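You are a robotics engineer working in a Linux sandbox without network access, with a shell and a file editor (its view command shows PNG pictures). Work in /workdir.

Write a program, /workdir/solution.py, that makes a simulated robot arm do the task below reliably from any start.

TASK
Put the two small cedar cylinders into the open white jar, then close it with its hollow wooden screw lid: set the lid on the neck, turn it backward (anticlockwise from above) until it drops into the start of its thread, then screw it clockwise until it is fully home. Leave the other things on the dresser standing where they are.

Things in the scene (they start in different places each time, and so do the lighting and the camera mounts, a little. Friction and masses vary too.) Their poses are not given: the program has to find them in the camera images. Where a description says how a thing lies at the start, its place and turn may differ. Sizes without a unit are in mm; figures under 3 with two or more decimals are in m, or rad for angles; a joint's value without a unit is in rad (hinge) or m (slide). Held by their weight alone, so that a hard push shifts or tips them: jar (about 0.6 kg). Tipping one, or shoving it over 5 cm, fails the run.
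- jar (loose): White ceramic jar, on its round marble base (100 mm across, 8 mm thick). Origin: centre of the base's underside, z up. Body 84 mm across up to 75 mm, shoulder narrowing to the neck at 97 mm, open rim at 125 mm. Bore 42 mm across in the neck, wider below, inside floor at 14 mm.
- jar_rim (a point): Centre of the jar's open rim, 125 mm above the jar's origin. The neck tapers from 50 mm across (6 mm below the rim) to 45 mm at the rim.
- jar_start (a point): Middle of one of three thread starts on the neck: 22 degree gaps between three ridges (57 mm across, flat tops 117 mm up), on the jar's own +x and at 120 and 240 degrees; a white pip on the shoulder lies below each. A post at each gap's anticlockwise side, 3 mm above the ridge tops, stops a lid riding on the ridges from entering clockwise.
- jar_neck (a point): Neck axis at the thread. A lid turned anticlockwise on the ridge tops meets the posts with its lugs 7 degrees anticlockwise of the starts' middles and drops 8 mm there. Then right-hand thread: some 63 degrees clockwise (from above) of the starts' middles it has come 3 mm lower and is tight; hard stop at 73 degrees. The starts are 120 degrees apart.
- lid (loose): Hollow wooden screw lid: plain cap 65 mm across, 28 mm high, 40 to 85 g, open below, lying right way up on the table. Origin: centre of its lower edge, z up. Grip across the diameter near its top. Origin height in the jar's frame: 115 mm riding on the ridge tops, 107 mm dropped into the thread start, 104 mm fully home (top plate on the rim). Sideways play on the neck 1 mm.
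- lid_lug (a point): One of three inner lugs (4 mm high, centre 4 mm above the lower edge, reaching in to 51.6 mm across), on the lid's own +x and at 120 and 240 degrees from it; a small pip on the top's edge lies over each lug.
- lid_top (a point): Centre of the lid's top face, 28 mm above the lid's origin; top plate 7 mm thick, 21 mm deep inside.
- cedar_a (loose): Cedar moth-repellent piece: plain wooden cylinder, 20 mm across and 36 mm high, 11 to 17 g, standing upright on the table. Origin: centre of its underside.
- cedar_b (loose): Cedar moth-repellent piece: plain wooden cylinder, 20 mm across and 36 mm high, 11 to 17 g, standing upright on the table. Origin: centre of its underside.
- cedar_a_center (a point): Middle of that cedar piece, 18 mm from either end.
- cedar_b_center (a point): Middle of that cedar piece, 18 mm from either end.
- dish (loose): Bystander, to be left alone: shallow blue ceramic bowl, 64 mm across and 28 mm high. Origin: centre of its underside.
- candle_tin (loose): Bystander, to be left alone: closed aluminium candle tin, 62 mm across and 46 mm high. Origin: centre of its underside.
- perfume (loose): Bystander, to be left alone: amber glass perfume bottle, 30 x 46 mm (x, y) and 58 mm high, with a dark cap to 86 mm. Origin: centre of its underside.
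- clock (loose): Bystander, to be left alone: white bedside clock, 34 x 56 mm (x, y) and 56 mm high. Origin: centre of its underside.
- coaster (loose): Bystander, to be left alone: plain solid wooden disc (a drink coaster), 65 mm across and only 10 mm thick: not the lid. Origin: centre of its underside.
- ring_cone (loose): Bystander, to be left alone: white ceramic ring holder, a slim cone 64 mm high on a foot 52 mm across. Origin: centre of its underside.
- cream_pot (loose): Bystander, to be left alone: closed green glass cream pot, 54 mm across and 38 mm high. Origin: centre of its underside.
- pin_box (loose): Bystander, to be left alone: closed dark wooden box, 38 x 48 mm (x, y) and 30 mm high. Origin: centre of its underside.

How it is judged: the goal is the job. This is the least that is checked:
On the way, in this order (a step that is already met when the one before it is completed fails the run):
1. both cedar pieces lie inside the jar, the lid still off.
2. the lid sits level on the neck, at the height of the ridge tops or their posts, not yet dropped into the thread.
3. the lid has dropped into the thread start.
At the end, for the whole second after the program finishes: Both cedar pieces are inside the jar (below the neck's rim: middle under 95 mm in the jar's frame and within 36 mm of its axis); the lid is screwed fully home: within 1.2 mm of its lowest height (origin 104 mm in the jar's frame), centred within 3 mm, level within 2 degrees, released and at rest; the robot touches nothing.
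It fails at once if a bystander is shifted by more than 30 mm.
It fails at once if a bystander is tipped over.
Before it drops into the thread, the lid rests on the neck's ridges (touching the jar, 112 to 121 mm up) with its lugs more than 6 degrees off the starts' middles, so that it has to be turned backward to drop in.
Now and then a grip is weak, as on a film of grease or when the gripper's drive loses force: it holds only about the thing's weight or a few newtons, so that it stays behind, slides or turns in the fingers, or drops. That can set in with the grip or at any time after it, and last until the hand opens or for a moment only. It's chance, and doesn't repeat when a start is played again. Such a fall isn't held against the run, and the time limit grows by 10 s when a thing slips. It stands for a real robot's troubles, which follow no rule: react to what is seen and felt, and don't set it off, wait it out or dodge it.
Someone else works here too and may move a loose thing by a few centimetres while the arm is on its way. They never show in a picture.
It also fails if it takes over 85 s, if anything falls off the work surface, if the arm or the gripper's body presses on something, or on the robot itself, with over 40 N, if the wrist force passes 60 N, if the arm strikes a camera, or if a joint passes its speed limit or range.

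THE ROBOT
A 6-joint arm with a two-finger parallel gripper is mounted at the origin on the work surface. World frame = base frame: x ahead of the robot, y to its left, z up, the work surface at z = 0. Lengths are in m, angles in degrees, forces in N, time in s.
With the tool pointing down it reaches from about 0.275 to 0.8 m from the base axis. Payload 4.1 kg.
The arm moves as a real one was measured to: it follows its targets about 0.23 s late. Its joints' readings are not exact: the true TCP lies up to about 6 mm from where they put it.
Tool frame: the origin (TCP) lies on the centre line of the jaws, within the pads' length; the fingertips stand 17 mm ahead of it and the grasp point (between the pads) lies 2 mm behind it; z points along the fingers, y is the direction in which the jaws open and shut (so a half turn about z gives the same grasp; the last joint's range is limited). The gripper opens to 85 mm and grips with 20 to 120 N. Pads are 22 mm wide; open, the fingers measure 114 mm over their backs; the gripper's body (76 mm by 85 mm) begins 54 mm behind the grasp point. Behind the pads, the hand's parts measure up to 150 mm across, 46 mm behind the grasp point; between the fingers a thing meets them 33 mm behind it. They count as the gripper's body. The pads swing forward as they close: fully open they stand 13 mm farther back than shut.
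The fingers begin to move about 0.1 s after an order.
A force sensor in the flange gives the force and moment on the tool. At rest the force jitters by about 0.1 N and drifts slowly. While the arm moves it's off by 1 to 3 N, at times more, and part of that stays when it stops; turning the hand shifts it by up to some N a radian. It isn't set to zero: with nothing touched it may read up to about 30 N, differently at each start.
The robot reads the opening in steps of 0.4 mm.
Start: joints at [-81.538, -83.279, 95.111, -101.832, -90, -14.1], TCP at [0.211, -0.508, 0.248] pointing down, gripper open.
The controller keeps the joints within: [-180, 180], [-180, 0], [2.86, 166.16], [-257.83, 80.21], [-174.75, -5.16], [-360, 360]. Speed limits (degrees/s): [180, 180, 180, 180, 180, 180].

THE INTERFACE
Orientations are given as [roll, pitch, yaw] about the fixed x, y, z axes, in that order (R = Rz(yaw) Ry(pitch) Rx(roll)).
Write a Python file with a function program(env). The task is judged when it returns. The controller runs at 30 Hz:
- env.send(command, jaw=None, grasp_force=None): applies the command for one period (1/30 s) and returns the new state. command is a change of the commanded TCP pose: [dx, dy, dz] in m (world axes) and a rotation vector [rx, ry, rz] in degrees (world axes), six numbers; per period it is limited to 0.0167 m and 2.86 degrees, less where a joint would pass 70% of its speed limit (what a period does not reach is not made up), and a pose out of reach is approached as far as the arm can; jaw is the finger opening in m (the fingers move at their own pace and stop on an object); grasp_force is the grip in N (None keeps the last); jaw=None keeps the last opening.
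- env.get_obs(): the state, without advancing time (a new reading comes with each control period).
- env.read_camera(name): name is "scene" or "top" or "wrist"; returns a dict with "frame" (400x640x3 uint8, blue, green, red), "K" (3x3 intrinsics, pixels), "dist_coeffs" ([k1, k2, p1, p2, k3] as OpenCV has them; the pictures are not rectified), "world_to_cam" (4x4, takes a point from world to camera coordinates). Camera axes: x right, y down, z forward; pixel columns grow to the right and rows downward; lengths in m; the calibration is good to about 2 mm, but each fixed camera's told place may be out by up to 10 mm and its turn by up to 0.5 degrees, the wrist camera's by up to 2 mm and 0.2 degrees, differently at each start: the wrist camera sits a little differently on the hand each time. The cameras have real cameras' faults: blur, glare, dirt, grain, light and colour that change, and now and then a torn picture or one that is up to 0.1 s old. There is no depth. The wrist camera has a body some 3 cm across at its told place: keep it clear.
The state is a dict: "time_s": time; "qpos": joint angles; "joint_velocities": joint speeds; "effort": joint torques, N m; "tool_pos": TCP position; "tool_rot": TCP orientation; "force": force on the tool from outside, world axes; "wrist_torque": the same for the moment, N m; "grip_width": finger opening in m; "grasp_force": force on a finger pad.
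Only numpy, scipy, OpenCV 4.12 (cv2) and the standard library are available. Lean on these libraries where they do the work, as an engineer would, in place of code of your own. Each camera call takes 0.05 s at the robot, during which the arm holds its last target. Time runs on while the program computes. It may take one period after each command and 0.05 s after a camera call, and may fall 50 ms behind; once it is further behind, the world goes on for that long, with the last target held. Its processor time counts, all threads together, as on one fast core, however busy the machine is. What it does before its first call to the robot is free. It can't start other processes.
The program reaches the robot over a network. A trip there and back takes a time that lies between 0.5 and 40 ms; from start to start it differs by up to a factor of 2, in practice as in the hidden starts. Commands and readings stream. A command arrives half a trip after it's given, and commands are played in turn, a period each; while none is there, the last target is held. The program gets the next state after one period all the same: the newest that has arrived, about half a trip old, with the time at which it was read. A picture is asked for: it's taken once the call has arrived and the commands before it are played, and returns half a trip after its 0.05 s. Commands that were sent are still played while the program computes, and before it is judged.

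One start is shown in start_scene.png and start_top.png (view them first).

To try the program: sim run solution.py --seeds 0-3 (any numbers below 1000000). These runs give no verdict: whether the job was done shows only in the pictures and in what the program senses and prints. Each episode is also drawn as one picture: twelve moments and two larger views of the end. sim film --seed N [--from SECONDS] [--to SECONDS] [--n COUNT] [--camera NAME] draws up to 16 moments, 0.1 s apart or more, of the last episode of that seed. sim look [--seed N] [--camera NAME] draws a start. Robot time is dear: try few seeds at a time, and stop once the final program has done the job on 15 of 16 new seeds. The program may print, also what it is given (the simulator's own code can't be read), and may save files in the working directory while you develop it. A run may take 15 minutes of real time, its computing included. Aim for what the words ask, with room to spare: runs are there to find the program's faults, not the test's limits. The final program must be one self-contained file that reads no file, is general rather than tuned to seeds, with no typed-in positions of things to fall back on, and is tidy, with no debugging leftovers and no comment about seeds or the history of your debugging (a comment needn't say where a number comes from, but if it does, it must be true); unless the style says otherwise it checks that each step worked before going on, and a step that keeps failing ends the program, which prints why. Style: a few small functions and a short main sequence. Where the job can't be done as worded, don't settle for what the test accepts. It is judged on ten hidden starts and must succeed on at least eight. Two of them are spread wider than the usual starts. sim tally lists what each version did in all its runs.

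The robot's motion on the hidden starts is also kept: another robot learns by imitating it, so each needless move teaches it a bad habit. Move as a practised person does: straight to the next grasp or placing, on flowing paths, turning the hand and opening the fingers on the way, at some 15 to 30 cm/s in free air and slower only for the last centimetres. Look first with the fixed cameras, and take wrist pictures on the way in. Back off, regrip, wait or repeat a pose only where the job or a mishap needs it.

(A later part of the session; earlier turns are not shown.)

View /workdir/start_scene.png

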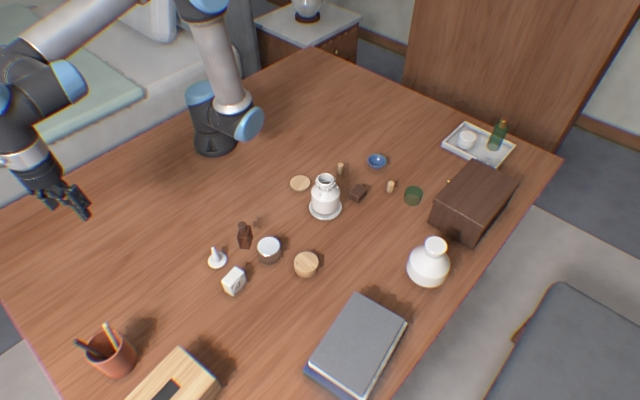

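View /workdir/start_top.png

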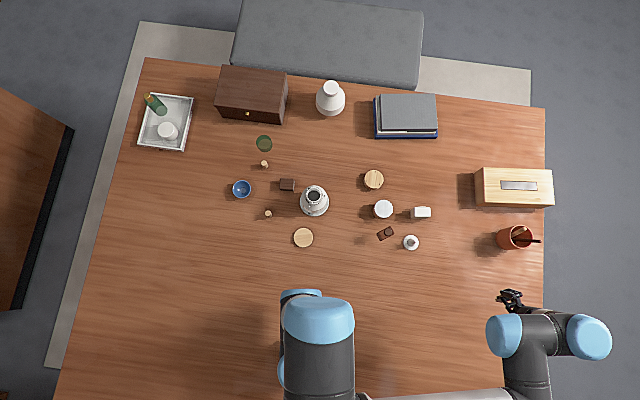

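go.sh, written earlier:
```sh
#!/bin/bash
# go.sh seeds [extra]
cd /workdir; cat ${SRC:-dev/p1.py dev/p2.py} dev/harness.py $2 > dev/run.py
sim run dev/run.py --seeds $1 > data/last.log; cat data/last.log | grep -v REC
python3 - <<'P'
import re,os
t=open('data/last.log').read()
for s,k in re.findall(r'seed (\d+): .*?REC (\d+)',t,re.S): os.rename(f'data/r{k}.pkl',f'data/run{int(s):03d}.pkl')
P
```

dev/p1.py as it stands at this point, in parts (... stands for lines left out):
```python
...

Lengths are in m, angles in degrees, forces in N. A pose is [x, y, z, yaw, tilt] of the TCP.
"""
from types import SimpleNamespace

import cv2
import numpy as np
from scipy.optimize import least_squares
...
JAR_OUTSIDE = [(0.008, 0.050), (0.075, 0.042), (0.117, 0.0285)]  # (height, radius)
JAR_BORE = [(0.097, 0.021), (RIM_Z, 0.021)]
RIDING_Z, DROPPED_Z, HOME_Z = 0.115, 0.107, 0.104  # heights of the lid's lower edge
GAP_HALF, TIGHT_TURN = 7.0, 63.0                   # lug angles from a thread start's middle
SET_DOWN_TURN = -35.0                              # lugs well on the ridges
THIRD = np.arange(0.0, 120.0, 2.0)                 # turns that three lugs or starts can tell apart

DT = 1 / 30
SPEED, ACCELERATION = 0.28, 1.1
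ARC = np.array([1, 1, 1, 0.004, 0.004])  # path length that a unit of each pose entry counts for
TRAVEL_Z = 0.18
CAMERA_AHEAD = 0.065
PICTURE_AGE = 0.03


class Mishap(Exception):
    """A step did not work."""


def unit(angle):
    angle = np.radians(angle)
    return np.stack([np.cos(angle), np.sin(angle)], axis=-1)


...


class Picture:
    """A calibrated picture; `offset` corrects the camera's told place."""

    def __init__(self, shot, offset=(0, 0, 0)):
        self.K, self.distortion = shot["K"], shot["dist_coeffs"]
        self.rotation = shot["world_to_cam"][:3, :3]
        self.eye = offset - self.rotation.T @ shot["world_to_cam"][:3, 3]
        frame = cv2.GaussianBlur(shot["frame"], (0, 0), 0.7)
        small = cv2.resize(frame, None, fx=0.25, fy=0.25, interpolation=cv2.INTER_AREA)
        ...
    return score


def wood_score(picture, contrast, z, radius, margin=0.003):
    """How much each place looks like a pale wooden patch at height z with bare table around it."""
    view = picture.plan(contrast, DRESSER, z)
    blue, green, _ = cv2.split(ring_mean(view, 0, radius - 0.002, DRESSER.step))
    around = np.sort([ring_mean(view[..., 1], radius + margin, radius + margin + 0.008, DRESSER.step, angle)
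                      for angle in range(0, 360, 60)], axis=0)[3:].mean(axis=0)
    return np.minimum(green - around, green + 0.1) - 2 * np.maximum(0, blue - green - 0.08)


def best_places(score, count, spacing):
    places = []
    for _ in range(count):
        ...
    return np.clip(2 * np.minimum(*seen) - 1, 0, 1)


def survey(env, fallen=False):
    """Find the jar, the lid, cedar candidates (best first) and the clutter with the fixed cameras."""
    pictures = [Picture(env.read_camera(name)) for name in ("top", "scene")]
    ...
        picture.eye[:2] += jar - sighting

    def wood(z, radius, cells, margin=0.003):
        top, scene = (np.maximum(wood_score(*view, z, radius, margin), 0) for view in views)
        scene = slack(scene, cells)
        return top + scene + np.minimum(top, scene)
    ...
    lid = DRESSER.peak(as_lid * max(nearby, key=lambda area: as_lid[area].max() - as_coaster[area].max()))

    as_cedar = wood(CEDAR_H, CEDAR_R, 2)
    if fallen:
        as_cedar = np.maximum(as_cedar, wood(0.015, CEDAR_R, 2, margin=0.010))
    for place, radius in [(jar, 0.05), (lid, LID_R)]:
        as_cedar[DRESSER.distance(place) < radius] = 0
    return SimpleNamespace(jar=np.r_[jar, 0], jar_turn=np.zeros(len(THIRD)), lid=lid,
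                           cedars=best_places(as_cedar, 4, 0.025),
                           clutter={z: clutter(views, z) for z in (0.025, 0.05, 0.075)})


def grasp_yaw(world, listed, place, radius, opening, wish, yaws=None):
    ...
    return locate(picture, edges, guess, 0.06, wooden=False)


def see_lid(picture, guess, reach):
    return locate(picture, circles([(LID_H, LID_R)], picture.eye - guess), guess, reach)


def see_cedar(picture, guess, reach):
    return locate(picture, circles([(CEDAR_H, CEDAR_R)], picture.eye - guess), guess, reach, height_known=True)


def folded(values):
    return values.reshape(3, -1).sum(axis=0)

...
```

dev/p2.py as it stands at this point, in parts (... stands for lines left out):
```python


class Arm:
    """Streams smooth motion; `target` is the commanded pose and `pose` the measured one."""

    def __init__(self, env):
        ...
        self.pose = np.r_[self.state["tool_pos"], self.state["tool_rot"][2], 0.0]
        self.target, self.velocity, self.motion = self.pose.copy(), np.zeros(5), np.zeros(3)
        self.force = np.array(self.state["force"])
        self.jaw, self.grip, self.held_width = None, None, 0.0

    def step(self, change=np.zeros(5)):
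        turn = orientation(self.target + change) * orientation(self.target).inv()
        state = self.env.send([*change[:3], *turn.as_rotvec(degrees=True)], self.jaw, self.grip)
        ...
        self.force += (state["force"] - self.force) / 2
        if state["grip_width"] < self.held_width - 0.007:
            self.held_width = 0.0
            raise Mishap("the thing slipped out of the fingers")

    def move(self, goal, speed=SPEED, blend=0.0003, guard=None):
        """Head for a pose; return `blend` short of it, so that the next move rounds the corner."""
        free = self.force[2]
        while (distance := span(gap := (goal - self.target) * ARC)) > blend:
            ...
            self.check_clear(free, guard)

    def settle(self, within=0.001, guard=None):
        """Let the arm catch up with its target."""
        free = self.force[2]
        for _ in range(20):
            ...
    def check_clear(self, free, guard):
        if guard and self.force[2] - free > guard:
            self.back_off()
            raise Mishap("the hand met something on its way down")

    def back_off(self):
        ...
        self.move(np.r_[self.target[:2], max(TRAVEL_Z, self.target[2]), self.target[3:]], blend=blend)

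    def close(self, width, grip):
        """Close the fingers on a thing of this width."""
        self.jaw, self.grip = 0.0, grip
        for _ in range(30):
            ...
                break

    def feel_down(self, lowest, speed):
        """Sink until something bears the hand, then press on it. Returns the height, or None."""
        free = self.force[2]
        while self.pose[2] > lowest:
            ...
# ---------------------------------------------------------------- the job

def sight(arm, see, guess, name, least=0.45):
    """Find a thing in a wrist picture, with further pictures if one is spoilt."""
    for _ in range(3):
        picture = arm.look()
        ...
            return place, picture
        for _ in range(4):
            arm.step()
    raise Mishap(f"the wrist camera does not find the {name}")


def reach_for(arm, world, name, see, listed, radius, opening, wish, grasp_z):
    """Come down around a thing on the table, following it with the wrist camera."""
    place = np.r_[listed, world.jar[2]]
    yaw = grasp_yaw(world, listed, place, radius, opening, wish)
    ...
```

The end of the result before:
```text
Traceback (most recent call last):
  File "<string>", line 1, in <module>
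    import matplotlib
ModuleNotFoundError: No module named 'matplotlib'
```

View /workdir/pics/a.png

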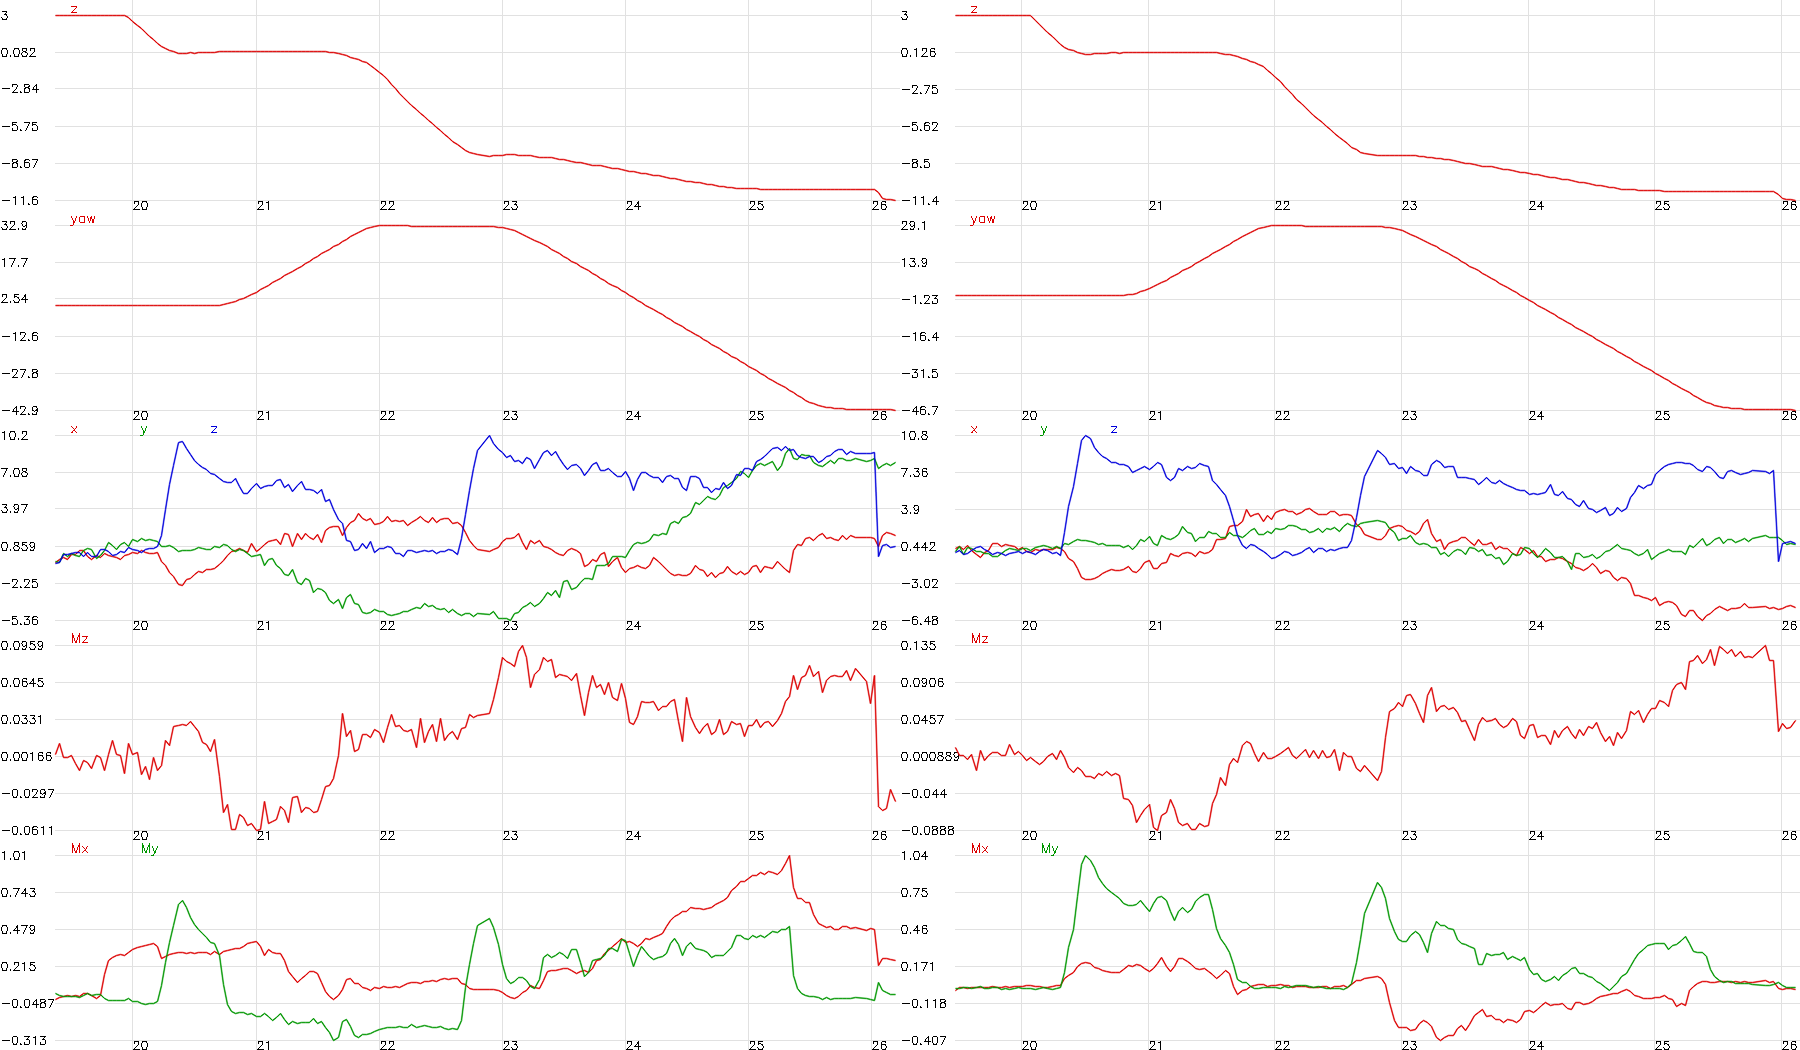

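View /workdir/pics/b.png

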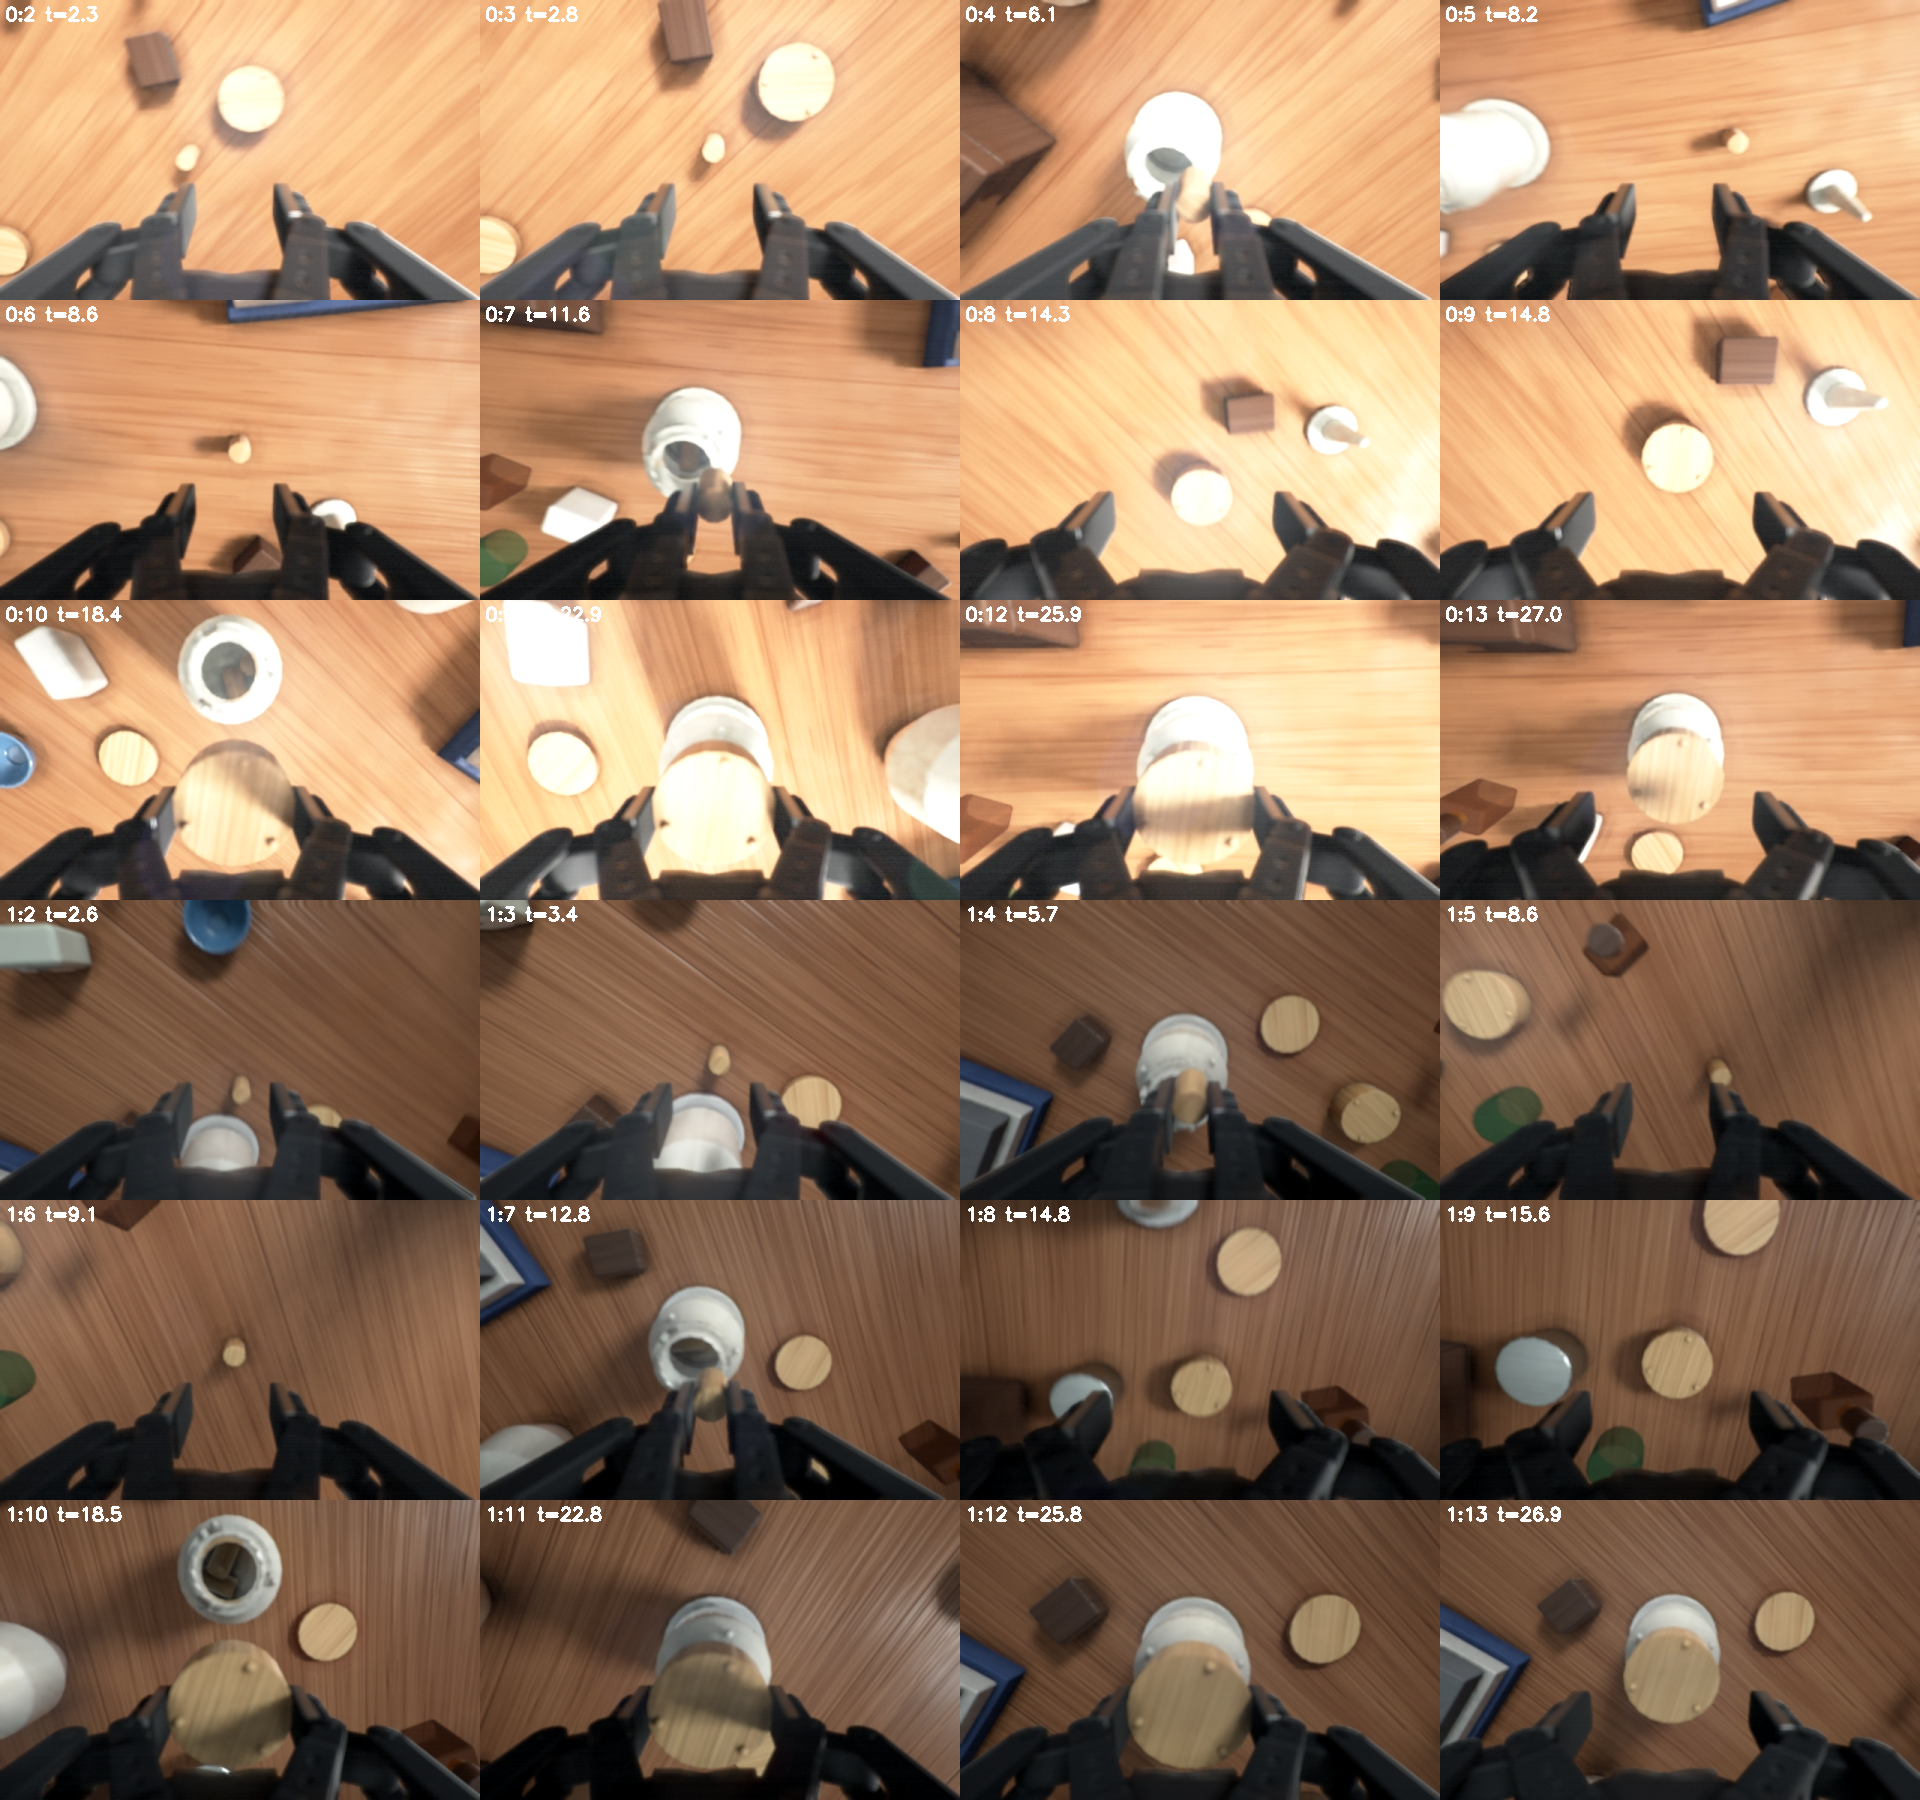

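```bash
cd /workdir; python3 - <<'E'
s=open('dev/p1.py').read()
s=s.replace('''PICTURE_AGE = 0.03
''','''PRESS = 0.0007  # how far the target lies below a contact: some 7 N
''')
s=s.replace('''    """A step did not work."""
''','''    """A step did not work."""


class Lost(Mishap):
    """A thing is no longer where it was last seen."""
''')
s=s.replace('''    """A calibrated picture; `offset` corrects the camera's told place."""

    def __init__(self, shot, offset=(0, 0, 0)):''','''    """A calibrated picture."""

    def __init__(self, shot):''').replace("self.eye = offset - self.rotation.T","self.eye = -self.rotation.T")
s=s.replace('''def wood_score(picture, contrast, z, radius, margin=0.003):''','''def wood_score(picture, contrast, grid, z, radius, margin):''')
a=s.index('    view = picture.plan(contrast, DRESSER, z)\n    blue'); b=s.index('def best_places')
s=s[:a]+s[a:b].replace('DRESSER','grid')+s[b:]
s=s.replace("wood_score(*view, z, radius, margin)","wood_score(*view, DRESSER, z, radius, margin)")
s=s.replace('''    return SimpleNamespace(jar=np.r_[jar, 0], jar_turn=np.zeros(len(THIRD)), lid=lid,
                           cedars=best_places(as_cedar, 4, 0.025),
                           clutter={z: clutter(views, z) for z in (0.025, 0.05, 0.075)})
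''','''    world.jar[:2], world.lid = jar, lid
    world.cedars = [place for place, score in best_places(as_cedar, 4, 0.03) if score > 0.25]
    world.clutter = {z: clutter(views, z) for z in (0.025, 0.05, 0.075)}
''').replace("def survey(env, fallen=False):","def survey(env, world):").replace("    if fallen:","    if world.disturbed:")
s=s.replace('''def folded(values):''','''def inspect_cedar(picture, guess):
    """Look straight down on a piece. Returns its place, and its heading if it lies on its side."""
    grid, contrast = Grid(guess, 0.07, 0.001), picture.contrast()
    score = wood_score(picture, contrast, grid, 0.02, 0.008, 0.013) - 2 * grid.distance(guess)
    peak = grid.peak(score)
    blue, green, _ = cv2.split(picture.plan(contrast, grid, 0.02))
    level = np.median(green[grid.distance(peak) < 0.006]) / 2
    wood = (green > level) & (blue - green < 0.15) & (grid.distance(peak) < 0.032)
    _, labels = cv2.connectedComponents(cv2.morphologyEx(np.uint8(wood), cv2.MORPH_OPEN, np.ones((5, 5))))
    label = labels[grid.distance(peak) < 0.004].max()
    points = grid.xy[labels == label]
    if score.max() < 0.04 or not 150 < len(points) < 1000:
        raise Lost("there is no cedar piece where one was expected")
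    variances, axes = np.linalg.eigh(np.cov(points.T))
    trace('inspect', score.max(), len(points), np.sqrt(12 * variances))
    return points.mean(axis=0), heading(axes[:, 1]) if variances[1] > 2 * variances[0] else None


def folded(values):''')
s=s.replace("def see_lid(picture, guess, reach):","def see_lid(picture, guess, reach=0.06):").replace('''def see_cedar(picture, guess, reach):
    return locate(picture, circles([(CEDAR_H, CEDAR_R)], picture.eye - guess), guess, reach,''','''def see_cedar(picture, guess):
    return locate(picture, circles([(CEDAR_H, CEDAR_R)], picture.eye - guess), guess, 0.06,''')
s=s.replace("from types import SimpleNamespace\n\n","")
open('dev/p1.py','w').write(s)
E
cat > dev/p2.py <<'E'

# ---------------------------------------------------------------- motion

def orientation(pose):
    return Rotation.from_euler("xyz", [180, pose[4], pose[3]], degrees=True)


def span(change):
    return max(np.linalg.norm(change[:3]), np.linalg.norm(change[3:]))


def up(height):
    return np.array([0, 0, height, 0, 0])


class Arm:
    """Streams smooth motion; `target` is the commanded pose and `pose` the measured one."""

    def __init__(self, env):
        self.env, self.state = env, env.get_obs()
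        self.pose = np.r_[self.state["tool_pos"], self.state["tool_rot"][2], 0.0]
        self.target, self.velocity = self.pose.copy(), np.zeros(5)
        self.home, self.gripped_at = self.pose.copy(), None
        self.lift = self.state["force"][2]  # smoothed upward force, with an unknown zero
        self.jaw, self.grip, self.held_width = None, None, 0.0

    def step(self, change=np.zeros(5)):
        turn = orientation(self.target + change) * orientation(self.target).inv()
        self.state = self.env.send([*change[:3], *turn.as_rotvec(degrees=True)], self.jaw, self.grip)
        self.target, self.velocity = self.target + change, change * ARC / DT
        _, tilt, yaw = self.state["tool_rot"]
        self.pose = np.r_[self.state["tool_pos"], self.target[3] + wrap(yaw - self.target[3]), tilt]
        self.lift += 0.6 * (self.state["force"][2] - self.lift)
        if self.state["grip_width"] < self.held_width - 0.007:
            self.held_width = 0.0
            raise (Lost if self.pose[2] > 0.11 else Mishap)("the thing slipped out of the fingers")

    def move(self, goal, speed=SPEED, blend=0.0003, guard=np.inf):
        """Head for a pose; return `blend` short of it, so that the next move rounds the corner."""
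        limit = self.lift + guard
        while (distance := span(gap := (goal - self.target) * ARC)) > blend:
            wanted = gap / distance * min(speed, np.sqrt(1.3 * ACCELERATION * distance), distance / (1.5 * DT))
            radius = np.linalg.norm(self.target[:2])
            too_near_base = max(0, min(0.34, np.linalg.norm(goal[:2])) - radius)
            wanted[:2] += 8 * too_near_base * self.target[:2] / radius
            push = wanted - self.velocity
            self.step((self.velocity + push * ACCELERATION * DT / max(span(push), ACCELERATION * DT)) * DT / ARC)
            self.check_clear(limit)

    def settle(self, within=0.001, guard=np.inf):
        """Let the arm catch up with its target."""
        limit = self.lift + guard
        for _ in range(30):
            if span((self.target - self.pose) * ARC) < within:
                return
            self.step()
            self.check_clear(limit)
        self.target = self.pose.copy()
        raise Mishap("the arm did not reach its target")

    def check_clear(self, limit):
        if self.lift > limit:
            for _ in range(2):
                self.step(up(np.clip(self.pose[2] + 0.01 - self.target[2], 0, 0.016)))
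            self.velocity[:] = 0
            raise Mishap("the hand met something on its way down")

    def rise(self, blend=0.04):
        self.move(np.r_[self.target[:2], max(TRAVEL_Z, self.target[2]), self.target[3:]], blend=blend)

    def close(self, width, grip):
        """Close the fingers on a thing of this width."""
        self.jaw, self.grip = 0.0, grip
        for _ in range(30):
            self.step()
            if self.state["grasp_force"] > 0.7 * grip:
                break
        if abs(self.state["grip_width"] - width) > 0.005 or self.state["grasp_force"] < 0.7 * grip:
            raise Mishap("the fingers have no firm hold")
        self.held_width, self.gripped_at = self.state["grip_width"], self.target.copy()

    def open(self, jaw):
        released = min(self.state["grip_width"] + 0.008, jaw - 0.002)
        self.jaw, self.held_width = jaw, 0.0
        for _ in range(20):
            self.step()
            if self.state["grip_width"] > released:
                break

    def feel_down(self, lowest, free):
        """Sink until something bears the hand, then press on it. Returns the height, or None."""
        while self.pose[2] > lowest:
            self.step(up(-0.009 * DT))
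            if self.lift > free + 3.5:
                self.step(up(self.pose[2] - PRESS - self.target[2]))
                return self.pose[2]
        self.step(up(self.pose[2] - self.target[2]))
        return None

    def twist(self, angle, sink, centre, calm):
        """One period of turning about `centre` (in the hand's frame), giving way to sideways loads.

        The loads are read as moments, which drift less than the forces; `calm` is their zero.
        """
        moment = self.state["wrist_torque"] - calm
        load = np.array([-moment[1], moment[0]])
        give = 0.00005 * (load - np.clip(load, -0.3, 0.3))
        swing = turned(centre, self.target[3]) - turned(centre, self.target[3] + angle)
        self.step(np.r_[swing + give, -sink, angle, 0])

    def look(self):
        return Picture(self.env.read_camera("wrist"))


# ---------------------------------------------------------------- the job

class World:
    """What is known about the scene and the state of the job."""

    def __init__(self):
        self.jar = np.zeros(3)                    # its z is the table's height as the arm reads it
        self.start_votes = np.zeros(len(THIRD))   # evidence for the heading of a thread start
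        self.lug_votes = np.zeros(len(THIRD))     # the same for a lug, in the hand's frame
        self.start = 0.0                          # heading of a thread start, once it has been felt
        self.hang = np.array([0, 0, -LID_GRASP_Z])  # the held lid's origin from the TCP, turning with the hand
        self.lid, self.cedars, self.clutter = None, [], {}
        self.stowed = self.fell_at_jar = 0
        self.disturbed = self.cedar_lying = self.lid_on = False

    @property
    def lug(self):
        return THIRD[self.lug_votes.argmax()]

    def lid_heading(self, yaw):
        """The yaw near the given one at which the camera leads the way from the lid to the jar."""
        return np.clip(yaw + wrap(heading(self.jar[:2] - self.lid) - yaw), -200, 200)


def sight(arm, see, guess, name, least=0.45):
    """Find a thing in a wrist picture, with further pictures if one is spoilt."""
    for _ in range(4):
        picture = arm.look()
        place, quality = see(picture, guess)
        trace(name, place, quality, 1000 * (place - guess).round(4))
        if quality >= least:
            return place, picture
        for _ in range(4):
            arm.step()
    raise Lost(f"the wrist camera does not find the {name}")


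def sight_jar(arm, world, weight=1):
    """Update the jar's place and the evidence for its turn."""
    before = world.jar
    world.jar, picture = sight(arm, see_jar, before, "jar", least=0.3)
    if np.linalg.norm(world.jar[:2] - before[:2]) > 0.012:
        world.start_votes[:] = 0
    world.start_votes += weight * jar_turn_votes(picture, world.jar)
    return picture


def reach_for(arm, world, name, see, listed, radius, opening, wish, grasp_z):
    """Come down around a thing on the table, following it with the wrist camera."""
    place, sightings = np.r_[listed, world.jar[2]], []
    yaw = grasp_yaw(world, listed, place, radius, opening, wish)
    arm.jaw = opening
    arm.move(np.r_[listed, HOVER_Z, yaw, 0], blend=0.012)
    for _ in range(5):
        sightings.append(sight(arm, see, place, name))
        shift = np.linalg.norm(sightings[-1][0][:2] - place[:2])
        place[:2] = sightings[-1][0][:2]
        if shift > 0.02:
            yaw, sightings = grasp_yaw(world, listed, place, radius, opening, yaw), sightings[-1:]
            arm.move(np.r_[place[:2], max(arm.target[2], 0.14), yaw, 0], blend=0.01)
        grasp = np.r_[place, yaw, 0] + up(grasp_z)
        if len(sightings) > 1 and shift < 0.008:
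            arm.move(grasp, speed=0.09, guard=8)
            arm.settle(0.004, guard=8)
            return sightings
        arm.move(grasp + up(0.04), speed=0.2, blend=0.008, guard=12)
    raise Mishap(f"the {name} is not seen in one place")


def fetch_cedar(arm, world):
    """Pick up the next cedar piece, which after a mishap may lie on its side."""
    likely = world.cedars[:2 - world.stowed]
    listed = min(likely, key=lambda place: np.linalg.norm(place - arm.target[:2]))
    yaw, axis = arm.target[3], None
    world.cedars = [place for place in world.cedars if place is not listed]
    if world.disturbed:
        arm.jaw = CEDAR_OPENING
        arm.move(np.r_[listed - CAMERA_AHEAD * unit(yaw), HOVER_Z, yaw, 0])
        arm.settle(0.003)
        listed, axis = inspect_cedar(arm.look(), listed)
    world.cedars.insert(0, listed)
    world.cedar_lying = axis is not None
    if world.cedar_lying:
        yaw += wrap(axis - yaw, 180)
        grasp = np.r_[listed + LYING_OFFSET * unit(yaw), world.jar[2] + 0.021, yaw, 0]
        arm.move(np.r_[grasp[:2], HOVER_Z, yaw, 0], blend=0.01)
        arm.move(grasp + up(0.03), speed=0.2, blend=0.008, guard=12)
        arm.move(grasp, speed=0.035, guard=6)
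        arm.settle(0.002, guard=6)
    else:
        wish = (yaw + world.lid_heading(yaw)) / 2
        reach_for(arm, world, "cedar piece", see_cedar, listed, CEDAR_R, CEDAR_OPENING, wish, 0.037)
    world.cedars.sort(key=lambda place: place is not min(world.cedars[:2], key=lambda p: np.linalg.norm(p - arm.target[:2])))
    arm.close(2 * CEDAR_R, 25)
    arm.rise()


def drop_cedar(arm, world):
    """Lower the held piece into the neck and let go. One that was lying is tipped up first."""
    yaw, tilt, lower_end = arm.target[3], 0, np.zeros(3)
    if world.cedar_lying:
        yaw += wrap(heading(world.jar) + 90 - yaw, 180)
        tilt, lower_end = -60, np.array([-LYING_OFFSET - 0.005, 0, 0.011])
    arm.move(np.r_[world.jar[:2], TRAVEL_Z, yaw, 0], blend=0.002)
    arm.settle(0.02)
    sight_jar(arm, world)
    release = np.r_[world.jar, yaw, tilt] + up(RIM_Z + 0.022)
    release[:2] -= orientation(release).apply(lower_end)[:2]
    arm.move(release + up(0.022), blend=0.005)
    arm.move(release, speed=0.07, guard=6)
    arm.settle(0.002, guard=6)
    arm.open(CEDAR_OPENING)
    if world.cedar_lying:
        arm.rise(blend=0.01)
        arm.move(np.r_[world.jar[:2], TRAVEL_Z, yaw, 0], blend=0.01)
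        arm.settle(0.02)
    aim = world.jar
    sight_jar(arm, world)
    if np.linalg.norm(world.jar[:2] - aim[:2]) > 0.012:
        raise Lost("the jar was not under the piece")
    arm.rise(blend=0.022)


def stow_cedar(arm, world):
    if not arm.held_width:
        if not world.cedars and world.fell_at_jar:
            world.fell_at_jar, world.stowed = world.fell_at_jar - 1, world.stowed + 1
            return
        if not world.cedars:
            raise Lost("no cedar piece is in sight")
        fetch_cedar(arm, world)
    try:
        drop_cedar(arm, world)
    except Lost:
        world.fell_at_jar += int(np.linalg.norm(arm.pose[:2] - world.jar[:2]) < 0.06)
        raise
    world.cedars, world.stowed = world.cedars[1:], world.stowed + 1


def in_hand(votes, yaw):
    return np.roll(votes, -round(yaw / 2))


def fetch_lid(arm, world):
    wish = world.lid_heading(arm.target[3])
    sightings = reach_for(arm, world, "lid", see_lid, world.lid, LID_R, LID_OPENING, wish, LID_GRASP_Z)
    world.lid = arm.target[:2].copy()
    world.lug_votes = in_hand(sum(lid_turn_votes(picture, place) for place, picture in sightings), arm.target[3])
    arm.close(2 * LID_R - 0.001, 60)
    arm.rise()


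def set_lid_down(arm, world):
    """Carry the lid over, seeing it and the neck in one picture, and rest its lugs on the ridges."""
    def ridge_yaw(near):
        return near + wrap(THIRD[world.start_votes.argmax()] + SET_DOWN_TURN - world.lug - near, 120)

    yaw = ridge_yaw((arm.target[3] + world.lid_heading(arm.target[3])) / 2)
    for _ in range(3):
        viewpoint = world.jar[:2] - CAMERA_AHEAD * unit(yaw)
        arm.move(np.r_[viewpoint, world.jar[2] + 0.174, yaw, 0])
        arm.settle(0.004)
        picture = sight_jar(arm, world, weight=3)
        if np.linalg.norm(picture.eye[:2] - world.jar[:2]) < 0.022:
            break
    hand = arm.pose[:3] + picture.eye - arm.eye()
    lid, quality = see_lid(picture, hand - [0, 0, LID_GRASP_Z], 0.012)
    world.hang = np.r_[turned(lid[:2] - hand[:2], -yaw), lid[2] - hand[2]]
    trace('hang', world.hang, quality, THIRD[world.start_votes.argmax()], world.lug, in_hand(lid_turn_votes(picture, lid), yaw).argmax() * 2, yaw)
    if quality < 0.4:
        raise Mishap("the lid does not sit level in the fingers")
    world.lug_votes += in_hand(lid_turn_votes(picture, lid), yaw)
    yaw = ridge_yaw(yaw)
    world.start = yaw + world.lug - SET_DOWN_TURN
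    riding = np.r_[world.jar[:2] - turned(world.hang[:2], yaw), world.jar[2] + RIDING_Z - world.hang[2], yaw, 0]
    arm.move(riding + up(0.02), speed=0.15, blend=0.003)
    arm.move(riding + up(0.008), speed=0.03, blend=0.001, guard=6)
    arm.move(riding + up(0.004), speed=0.015, guard=6)
    world.lid_on, arm.calm, arm.free = True, arm.state["wrist_torque"], arm.lift
    ridge = arm.feel_down(riding[2] - 0.003, arm.free)
    trace('ridge', ridge and ridge - riding[2], yaw)
    if ridge is None:
        arm.move(riding + up(0.004), speed=0.03)
        arm.move(riding + [0, 0, 0.004, -30, 0], speed=0.15)
        arm.settle()
        raise Mishap("the ridges did not bear the lid")
    return ridge


def regrip_lid(arm, world):
    """Take the lid afresh where it sits on the neck. Returns the hand's height and the lid's."""
    arm.settle()
    lid, picture = sight(arm, see_lid, world.jar + [0, 0, DROPPED_Z], "lid on the jar")
    yaw = arm.target[3]
    world.lug_votes, world.hang[0] = in_hand(lid_turn_votes(picture, lid), yaw), 0
    grasp = np.r_[lid[:2] - turned(world.hang[:2], yaw), lid[2] + LID_GRASP_Z, yaw, 0]
    arm.move(np.r_[grasp[:2], arm.target[2:]], speed=0.1, blend=0.002)
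    arm.move(grasp, speed=0.06, guard=8)
    arm.settle()
    arm.calm, arm.free = arm.state["wrist_torque"], arm.lift
    arm.close(2 * LID_R - 0.001, 60)
    height = arm.feel_down(arm.pose[2] - 0.003, arm.free)
    if height is None:
        raise Mishap("the neck does not bear the lid")
    return height, lid[2] - world.jar[2]


def wind_back(arm, world, ridge):
    """Turn the lid anticlockwise on the ridges until it drops. Returns the hand's height then."""
    last_yaw = arm.target[3] + 135
    while arm.target[3] < last_yaw:
        for _ in range(3):
            arm.step()
        riding = arm.pose[2]
        while arm.pose[2] > riding - 0.0004 and arm.target[3] < last_yaw:
            arm.twist(1.0, 0, world.hang[:2] * [1, 0], arm.calm)
            riding = max(riding, min(arm.pose[2], ridge + 0.0002))
        trace('gap', arm.pose[3], arm.target[3], arm.target[3] + world.lug - world.start)
        floor = arm.feel_down(ridge - 0.0105, arm.free)
        trace('low', floor and floor - ridge)
        if floor is None:
            raise Mishap("the fingers slide down the lid")
        if floor < ridge - 0.0065:
            world.start = arm.target[3] + world.lug
            return floor
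        ridge = floor
    raise Mishap("the lid does not drop into the thread")


def screw_home(arm, world, height):
    """Follow the thread clockwise until it is tight, let go and check the result."""
    done = wrap(world.start - arm.target[3] - world.lug - 40, 120) + 40
    turn, depth = max(SCREW_TURN - done, 10), PITCH * max(TIGHT_TURN - 5 - done, 0)
    ticks = int(turn / 1.5) + 4
    for angle in np.diff(np.interp(np.arange(ticks + 1), [0, 3, ticks - 3, ticks], [0, 2, turn - 2, turn])):
        sink = np.clip(PRESS - (arm.pose[2] - arm.target[2]), 0, 0.0005) * 0.1
        arm.twist(-angle, sink + PITCH * angle * (arm.target[2] > height - depth - PRESS), world.hang[:2] * [1, 0], arm.calm)
    arm.settle(0.003)
    sunk, pressing = height - arm.pose[2], arm.lift - arm.free
    arm.open(LID_OPENING)
    arm.rise(blend=0.001)
    arm.settle(0.01)
    lid, picture = sight(arm, see_lid, world.jar + [0, 0, HOME_Z], "lid on the jar")
    votes = in_hand(lid_turn_votes(picture, lid), arm.target[3])
    expected = np.abs(wrap(THIRD - world.lug, 120)) <= 10
    trace('home', sunk, depth, pressing, lid - world.jar, votes.argmax() * 2, world.lug, votes[expected].max() / votes.max())
    if votes[expected].max() < 0.8 * votes.max():
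        raise Mishap("the lid turned in the fingers")
    if abs(sunk - depth) > 0.001 or lid[2] - world.jar[2] > HOME_Z + 0.005:
        raise Mishap("the lid did not come down with the thread")


def close_jar(arm, world):
    if world.lid_on:
        height, lid_z = regrip_lid(arm, world)
    else:
        if not arm.held_width:
            fetch_lid(arm, world)
        try:
            height, lid_z = set_lid_down(arm, world), RIDING_Z
        except Lost:
            world.lid_on = not arm.held_width and np.linalg.norm(arm.pose[:2] - world.jar[:2]) < 0.012
            raise
    if lid_z > (RIDING_Z + DROPPED_Z) / 2:
        height = wind_back(arm, world, height)
    screw_home(arm, world, height)


def program(env):
    world = World()
    survey(env, world)
    arm = Arm(env)
    for step in (stow_cedar, stow_cedar, close_jar):
        step(arm, world)
E
python3 - <<'E'
s=open('/workdir/dev/p2.py').read()
s=s.replace('''    hand = arm.pose[:3] + picture.eye - arm.eye()
''','''    hand = picture.hand
''').replace('''        return Picture(self.env.read_camera("wrist"))
''','''        """A wrist picture, with the TCP's place at that moment as `hand`."""
        picture = Picture(self.env.read_camera("wrist"))
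        picture.hand = picture.eye - picture.rotation.T @ self.mount
        return picture
''').replace('''        self.jaw, self.grip, self.held_width = None, None, 0.0
''','''        self.jaw, self.grip, self.held_width = None, None, 0.0
        self.mount = -(env.read_camera("wrist")["world_to_cam"] @ [*self.pose[:3], 1])[:3]
''').replace('''    world.cedars.sort(key=lambda place: place is not min(world.cedars[:2], key=lambda p: np.linalg.norm(p - arm.target[:2])))
''','''    world.cedars[:2] = sorted(world.cedars[:2], key=lambda place: np.linalg.norm(place - arm.target[:2]))
''')
open('/workdir/dev/p2.py','w').write(s)
s=open('/workdir/dev/p1.py').read()
s=s.replace("TRAVEL_Z = 0.18\n","TRAVEL_Z, HOVER_Z = 0.18, 0.165\nCEDAR_OPENING, LID_OPENING = 0.045, 0.085\nLID_GRASP_Z = 0.024\nLYING_OFFSET = 0.005\n").replace("GAP_HALF, TIGHT_TURN = 7.0, 63.0  ","TIGHT_TURN, SCREW_TURN = 63.0, 70.0").replace("SET_DOWN_TURN =","PITCH = (DROPPED_Z - HOME_Z) / TIGHT_TURN\nSET_DOWN_TURN =")
open('/workdir/dev/p1.py','w').write(s)
E
dev/go.sh 2-7
```

```text
seed 2: ran (25.47 s, 0.36 s of it while the program computed)
  peaks (forces smoothed over 0.04 s; joint_speed as a share of its limit): {'wrist_N': 20.19, 'joint_speed': 0.51}; upsets: ['cedar_a was moved 19 mm at 2.0 s']
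  printed:
      2.1 cedar piece [ 0.539  -0.2645  0.    ] 0.675 [12.  -9.5  0. ]
      2.7 cedar piece [ 0.5382 -0.2645  0.    ] 0.75 [-0.8  0.   0. ]
      5.6 jar [ 0.5255 -0.0178  0.0053] 0.4706 [-3.  -2.8  5.3]
      6.6 jar [ 0.5257 -0.0177  0.0036] 0.5529 [ 0.2  0.1 -1.6]
      7.9 cedar piece [0.6208 0.2293 0.0036] 0.875 [-5.2 -1.7 -0. ]
      8.5 cedar piece [0.6215 0.2304 0.0036] 0.875 [ 0.7  1.1 -0. ]
     11.5 jar [ 0.5263 -0.017   0.0043] 0.5366 [0.7 0.7 0.6]
     12.4 jar [ 0.5266 -0.0165  0.0026] 0.5647 [ 0.2  0.5 -1.7]
     13.6 lid [0.389  0.1699 0.0123] 0.675 [-0.  -7.1  9.7]
     14.3 lid [0.3869 0.1749 0.0077] 0.825 [-2.1  5.   5.1]
     17.2 jar [ 0.5257 -0.0171  0.0042] 0.675 [-0.8 -0.5  1.6]
     17.2 hang [-0.0014 -0.0015 -0.022 ] 0.575 94.0 116.0 4 -51.0
     18.9 ridge 0.0023 -63.0
     20.2 gap -34.0165 -27.0 1.0
     21.3 low -0.008
     24.1 lid on the jar [ 0.5265 -0.0159  0.1083] 0.65 [0.7 1.2 0.2]
     24.1 home 0.0029 0.0028 8.2423 [0.0007 0.0012 0.1042] 116 2.0 1.0
seed 3: ran (24.32 s, 0.39 s of it while the program computed)
  peaks (forces smoothed over 0.04 s; joint_speed as a share of its limit): {'wrist_N': 19.19, 'joint_speed': 0.51}; upsets: ['cedar_a was moved 25 mm at 1.9 s']
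  printed:
      2.6 cedar piece [ 0.6172 -0.1961 -0.    ] 0.5 [-14.8  16.9  -0. ]
      3.6 cedar piece [ 0.6206 -0.1831  0.    ] 0.825 [ 3.4 13.   0. ]
      3.8 cedar piece [ 0.6206 -0.1826  0.    ] 0.85 [0.  0.5 0. ]
      6.7 jar [0.558  0.0864 0.0047] 0.5059 [1.  6.9 4.7]
      7.7 jar [0.5583 0.0869 0.0033] 0.6235 [ 0.3  0.5 -1.3]
      9.3 cedar piece [0.4581 0.3    0.0033] 0.725 [ 3.1 12.  -0. ]
      9.8 cedar piece [0.4572 0.3009 0.0033] 0.925 [-0.9  0.9 -0. ]
     12.7 jar [0.559  0.0864 0.004 ] 0.4458 [ 0.7 -0.5  0.7]
     13.7 jar [0.5586 0.0868 0.0053] 0.5059 [-0.4  0.4  1.3]
     15.1 lid [ 0.4028 -0.187   0.0029] 0.925 [-1.2  5.  -2.4]
     15.8 lid [ 0.4026 -0.1872  0.0046] 1.0 [-0.2 -0.2 -0.7]
     19.0 jar [0.5578 0.0868 0.004 ] 0.7125 [-0.8 -0.  -1.3]
     19.0 hang [ 0.0002 -0.0001 -0.0255] 0.825 32.0 20.0 22 97.0
     21.4 ridge None 97.0
    Traceback (most recent call last):
      File "/workdir/dev/run.py", line 762, in program
        try: _prog(_R)
             ~~~~~^^^^
      File "/workdir/dev/run.py", line 742, in program
        step(arm, world)
        ~~~~^^^^^^^^^^^^
      File "/workdir/dev/run.py", line 728, in close_jar
        height, lid_z = set_lid_down(arm, world), RIDING_Z
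                        ~~~~~~~~~~~~^^^^^^^^^^^^
      File "/workdir/dev/run.py", line 654, in set_lid_down
        raise Mishap("the ridges did not bear the lid")
    program.Mishap: the ridges did not bear the lid
    
seed 4: ran (27.17 s, 0.49 s of it while the program computed)
  peaks (forces smoothed over 0.04 s; joint_speed as a share of its limit): {'wrist_N': 12.53, 'joint_speed': 0.45}
  printed:
      3.4 cedar piece [0.6317 0.1015 0.    ] 0.575 [8.7 2.5 0. ]
      4.0 cedar piece [ 0.6309  0.101  -0.    ] 0.875 [-0.8 -0.4 -0. ]
      6.7 jar [ 0.5962 -0.1043  0.0016] 0.5119 [13.7 -2.3  1.6]
      7.8 jar [ 0.5961 -0.1036  0.0041] 0.622 [-0.   0.7  2.4]
      9.4 cedar piece [0.5685 0.2496 0.0041] 0.8 [11.5  6.6  0. ]
     10.0 cedar piece [0.5687 0.25   0.0041] 0.925 [ 0.2  0.4 -0. ]
     13.3 jar [ 0.596  -0.1036  0.0051] 0.5181 [-0.1  0.1  1.1]
     14.3 jar [ 0.5959 -0.1038  0.0065] 0.5529 [-0.1 -0.2  1.3]
     16.0 lid [ 0.5251 -0.2414  0.0004] 0.95 [10.1 -4.4 -6.1]
     16.6 lid [ 0.5248 -0.2405  0.0024] 1.0 [-0.3  0.8 -4. ]
     19.3 jar [ 0.5951 -0.1031  0.0029] 0.6 [-0.8  0.7 -3.6]
     19.3 hang [ 0.001   0.0009 -0.0248] 0.5 98.0 114.0 118 69.0
     20.9 ridge 0.0039 69.0
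     21.9 gap 87.0011 94.0 -10.0
     23.0 low -0.008
     25.7 lid on the jar [ 0.5951 -0.1044  0.107 ] 0.85 [-0.  -1.2  0.1]
     25.7 home 0.0027 0.0028 6.0644 [-0.     -0.0012  0.1041] 114 114.0 1.0
seed 5: ran (28.47 s, 0.41 s of it while the program computed)
  peaks (forces smoothed over 0.04 s; joint_speed as a share of its limit): {'wrist_N': 11.64, 'joint_speed': 0.3}
  printed:
      2.5 cedar piece [ 0.4955 -0.1215  0.    ] 0.825 [ 4.5 -1.5  0. ]
      3.1 cedar piece [ 0.4948 -0.1219 -0.    ] 0.85 [-0.7 -0.4 -0. ]
      5.8 jar [0.6606 0.0024 0.0035] 0.5366 [9.1 3.9 3.5]
      6.9 jar [0.66   0.0023 0.005 ] 0.5647 [-0.7 -0.1  1.5]
      8.3 cedar piece [0.5087 0.2859 0.005 ] 0.9 [ 5.7  3.9 -0. ]
      8.9 cedar piece [0.5086 0.2868 0.005 ] 0.975 [-0.1  1.  -0. ]
     12.0 jar [0.6599 0.0029 0.0057] 0.4458 [-0.1  0.6  0.7]
     13.0 jar [0.6599 0.0027 0.0068] 0.5488 [ 0.  -0.1  1.1]
     14.7 lid [ 0.4907 -0.358   0.0012] 0.875 [ 5.7 -1.  -5.6]
     15.4 lid [ 0.4903 -0.3573  0.004 ] 0.975 [-0.4  0.7 -2.7]
     18.9 jar [0.6582 0.0045 0.004 ] 0.675 [-1.8  1.8 -2.8]
     18.9 hang [-0.0017 -0.0005 -0.03  ] 0.675 40.0 84.0 88 113.0
     22.0 ridge -0.0019 161.0
     23.3 gap 189.9836 196.9996 0.9996
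     24.4 low -0.0079
     27.1 lid on the jar [0.6571 0.0055 0.1081] 0.775 [-1.1  1.   0.1]
     27.1 home 0.0029 0.0028 5.3622 [-0.0011  0.001   0.1041] 86 84.0 1.0
seed 6: ran (25.08 s, 0.31 s of it while the program computed)
  peaks (forces smoothed over 0.04 s; joint_speed as a share of its limit): {'wrist_N': 14.84, 'joint_speed': 0.53}
  printed:
      2.5 cedar piece [ 0.6517 -0.2106  0.    ] 0.625 [1.7 2.4 0. ]
      3.1 cedar piece [ 0.6489 -0.2116  0.    ] 0.75 [-2.8 -1.   0. ]
      6.2 jar [0.5464 0.0721 0.0094] 0.4881 [2.9 0.1 9.4]
      7.1 jar [0.5463 0.0725 0.0058] 0.5238 [-0.2  0.4 -3.6]
      7.7 cedar piece [0.6393 0.106  0.0058] 0.95 [ 4.3  1.  -0. ]
      8.3 cedar piece [0.638  0.1055 0.0058] 0.95 [-1.3 -0.4 -0. ]
     10.6 jar [0.5465 0.0725 0.0062] 0.5476 [ 0.2 -0.   0.4]
     11.5 jar [0.5461 0.0724 0.0077] 0.5529 [-0.3 -0.1  1.4]
     12.8 lid [ 0.5014 -0.1695  0.005 ] 0.9 [ 1.4  1.5 -2.6]
     13.4 lid [ 0.501  -0.1696  0.0066] 1.0 [-0.4 -0.  -1.1]
     16.4 jar [0.5461 0.0732 0.005 ] 0.7625 [-0.   0.7 -2.6]
     16.4 hang [-0.0004 -0.0008 -0.0278] 0.825 76.0 100.0 98 95.0
     18.8 ridge 0.0 63.0
     19.9 gap 85.9849 93.0 -5.0
     20.9 low -0.0079
     23.7 lid on the jar [0.5458 0.0723 0.1083] 0.7 [-0.3 -0.9 -0.7]
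     23.7 home 0.0029 0.0028 9.3857 [-0.0003 -0.0009  0.1033] 96 98.0 1.0
seed 7: ran (28.67 s, 0.36 s of it while the program computed)
  peaks (forces smoothed over 0.04 s; joint_speed as a share of its limit): {'wrist_N': 9.52, 'joint_speed': 0.31}
  printed:
      3.7 cedar piece [0.4415 0.3156 0.    ] 0.9 [4.5 3.6 0. ]
      4.3 cedar piece [ 0.4409  0.3139 -0.    ] 0.95 [-0.5 -1.8 -0. ]
      7.2 jar [0.6333 0.1416 0.0045] 0.4634 [7.3 0.6 4.5]
      8.3 jar [0.6326 0.142  0.0078] 0.5176 [-0.7  0.4  3.3]
      9.9 cedar piece [0.5101 0.3196 0.0078] 0.975 [ 4.1 -1.4 -0. ]
     10.5 cedar piece [0.51   0.3198 0.0078] 1.0 [-0.1  0.2 -0. ]
     13.3 jar [0.633  0.1409 0.0046] 0.506 [ 0.3 -1.1 -3.3]
     14.3 jar [0.6327 0.1412 0.0057] 0.5976 [-0.3  0.3  1.1]
     16.0 lid [ 0.6327 -0.2516  0.0035] 0.925 [ 3.7 -2.6 -2.2]
     16.6 lid [ 0.632  -0.2517  0.0055] 1.0 [-0.7 -0.1 -0.1]
     20.1 jar [0.6319 0.1418 0.0056] 0.775 [-0.8  0.6 -0.1]
     20.1 hang [ 0.0001  0.0003 -0.0252] 0.95 18.0 48.0 46 55.0
     22.1 ridge -0.0004 55.0
     23.4 gap 83.9869 91.0 1.0
     24.5 low -0.008
     27.3 lid on the jar [0.6322 0.1418 0.1091] 0.85 [ 0.3  0.  -0.4]
     27.3 home 0.0028 0.0028 8.1454 [0.0003 0.     0.1036] 46 48.0 1.0
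seed 2 drawn, picture: /workdir/pics/film_35_2.png
seed 3 drawn, picture: /workdir/pics/film_35_3.png
seed 4 drawn, picture: /workdir/pics/film_35_4.png
seed 5 drawn, picture: /workdir/pics/film_35_5.png
seed 6 drawn, picture: /workdir/pics/film_35_6.png
seed 7 drawn, picture: /workdir/pics/film_35_7.png
6 run
```

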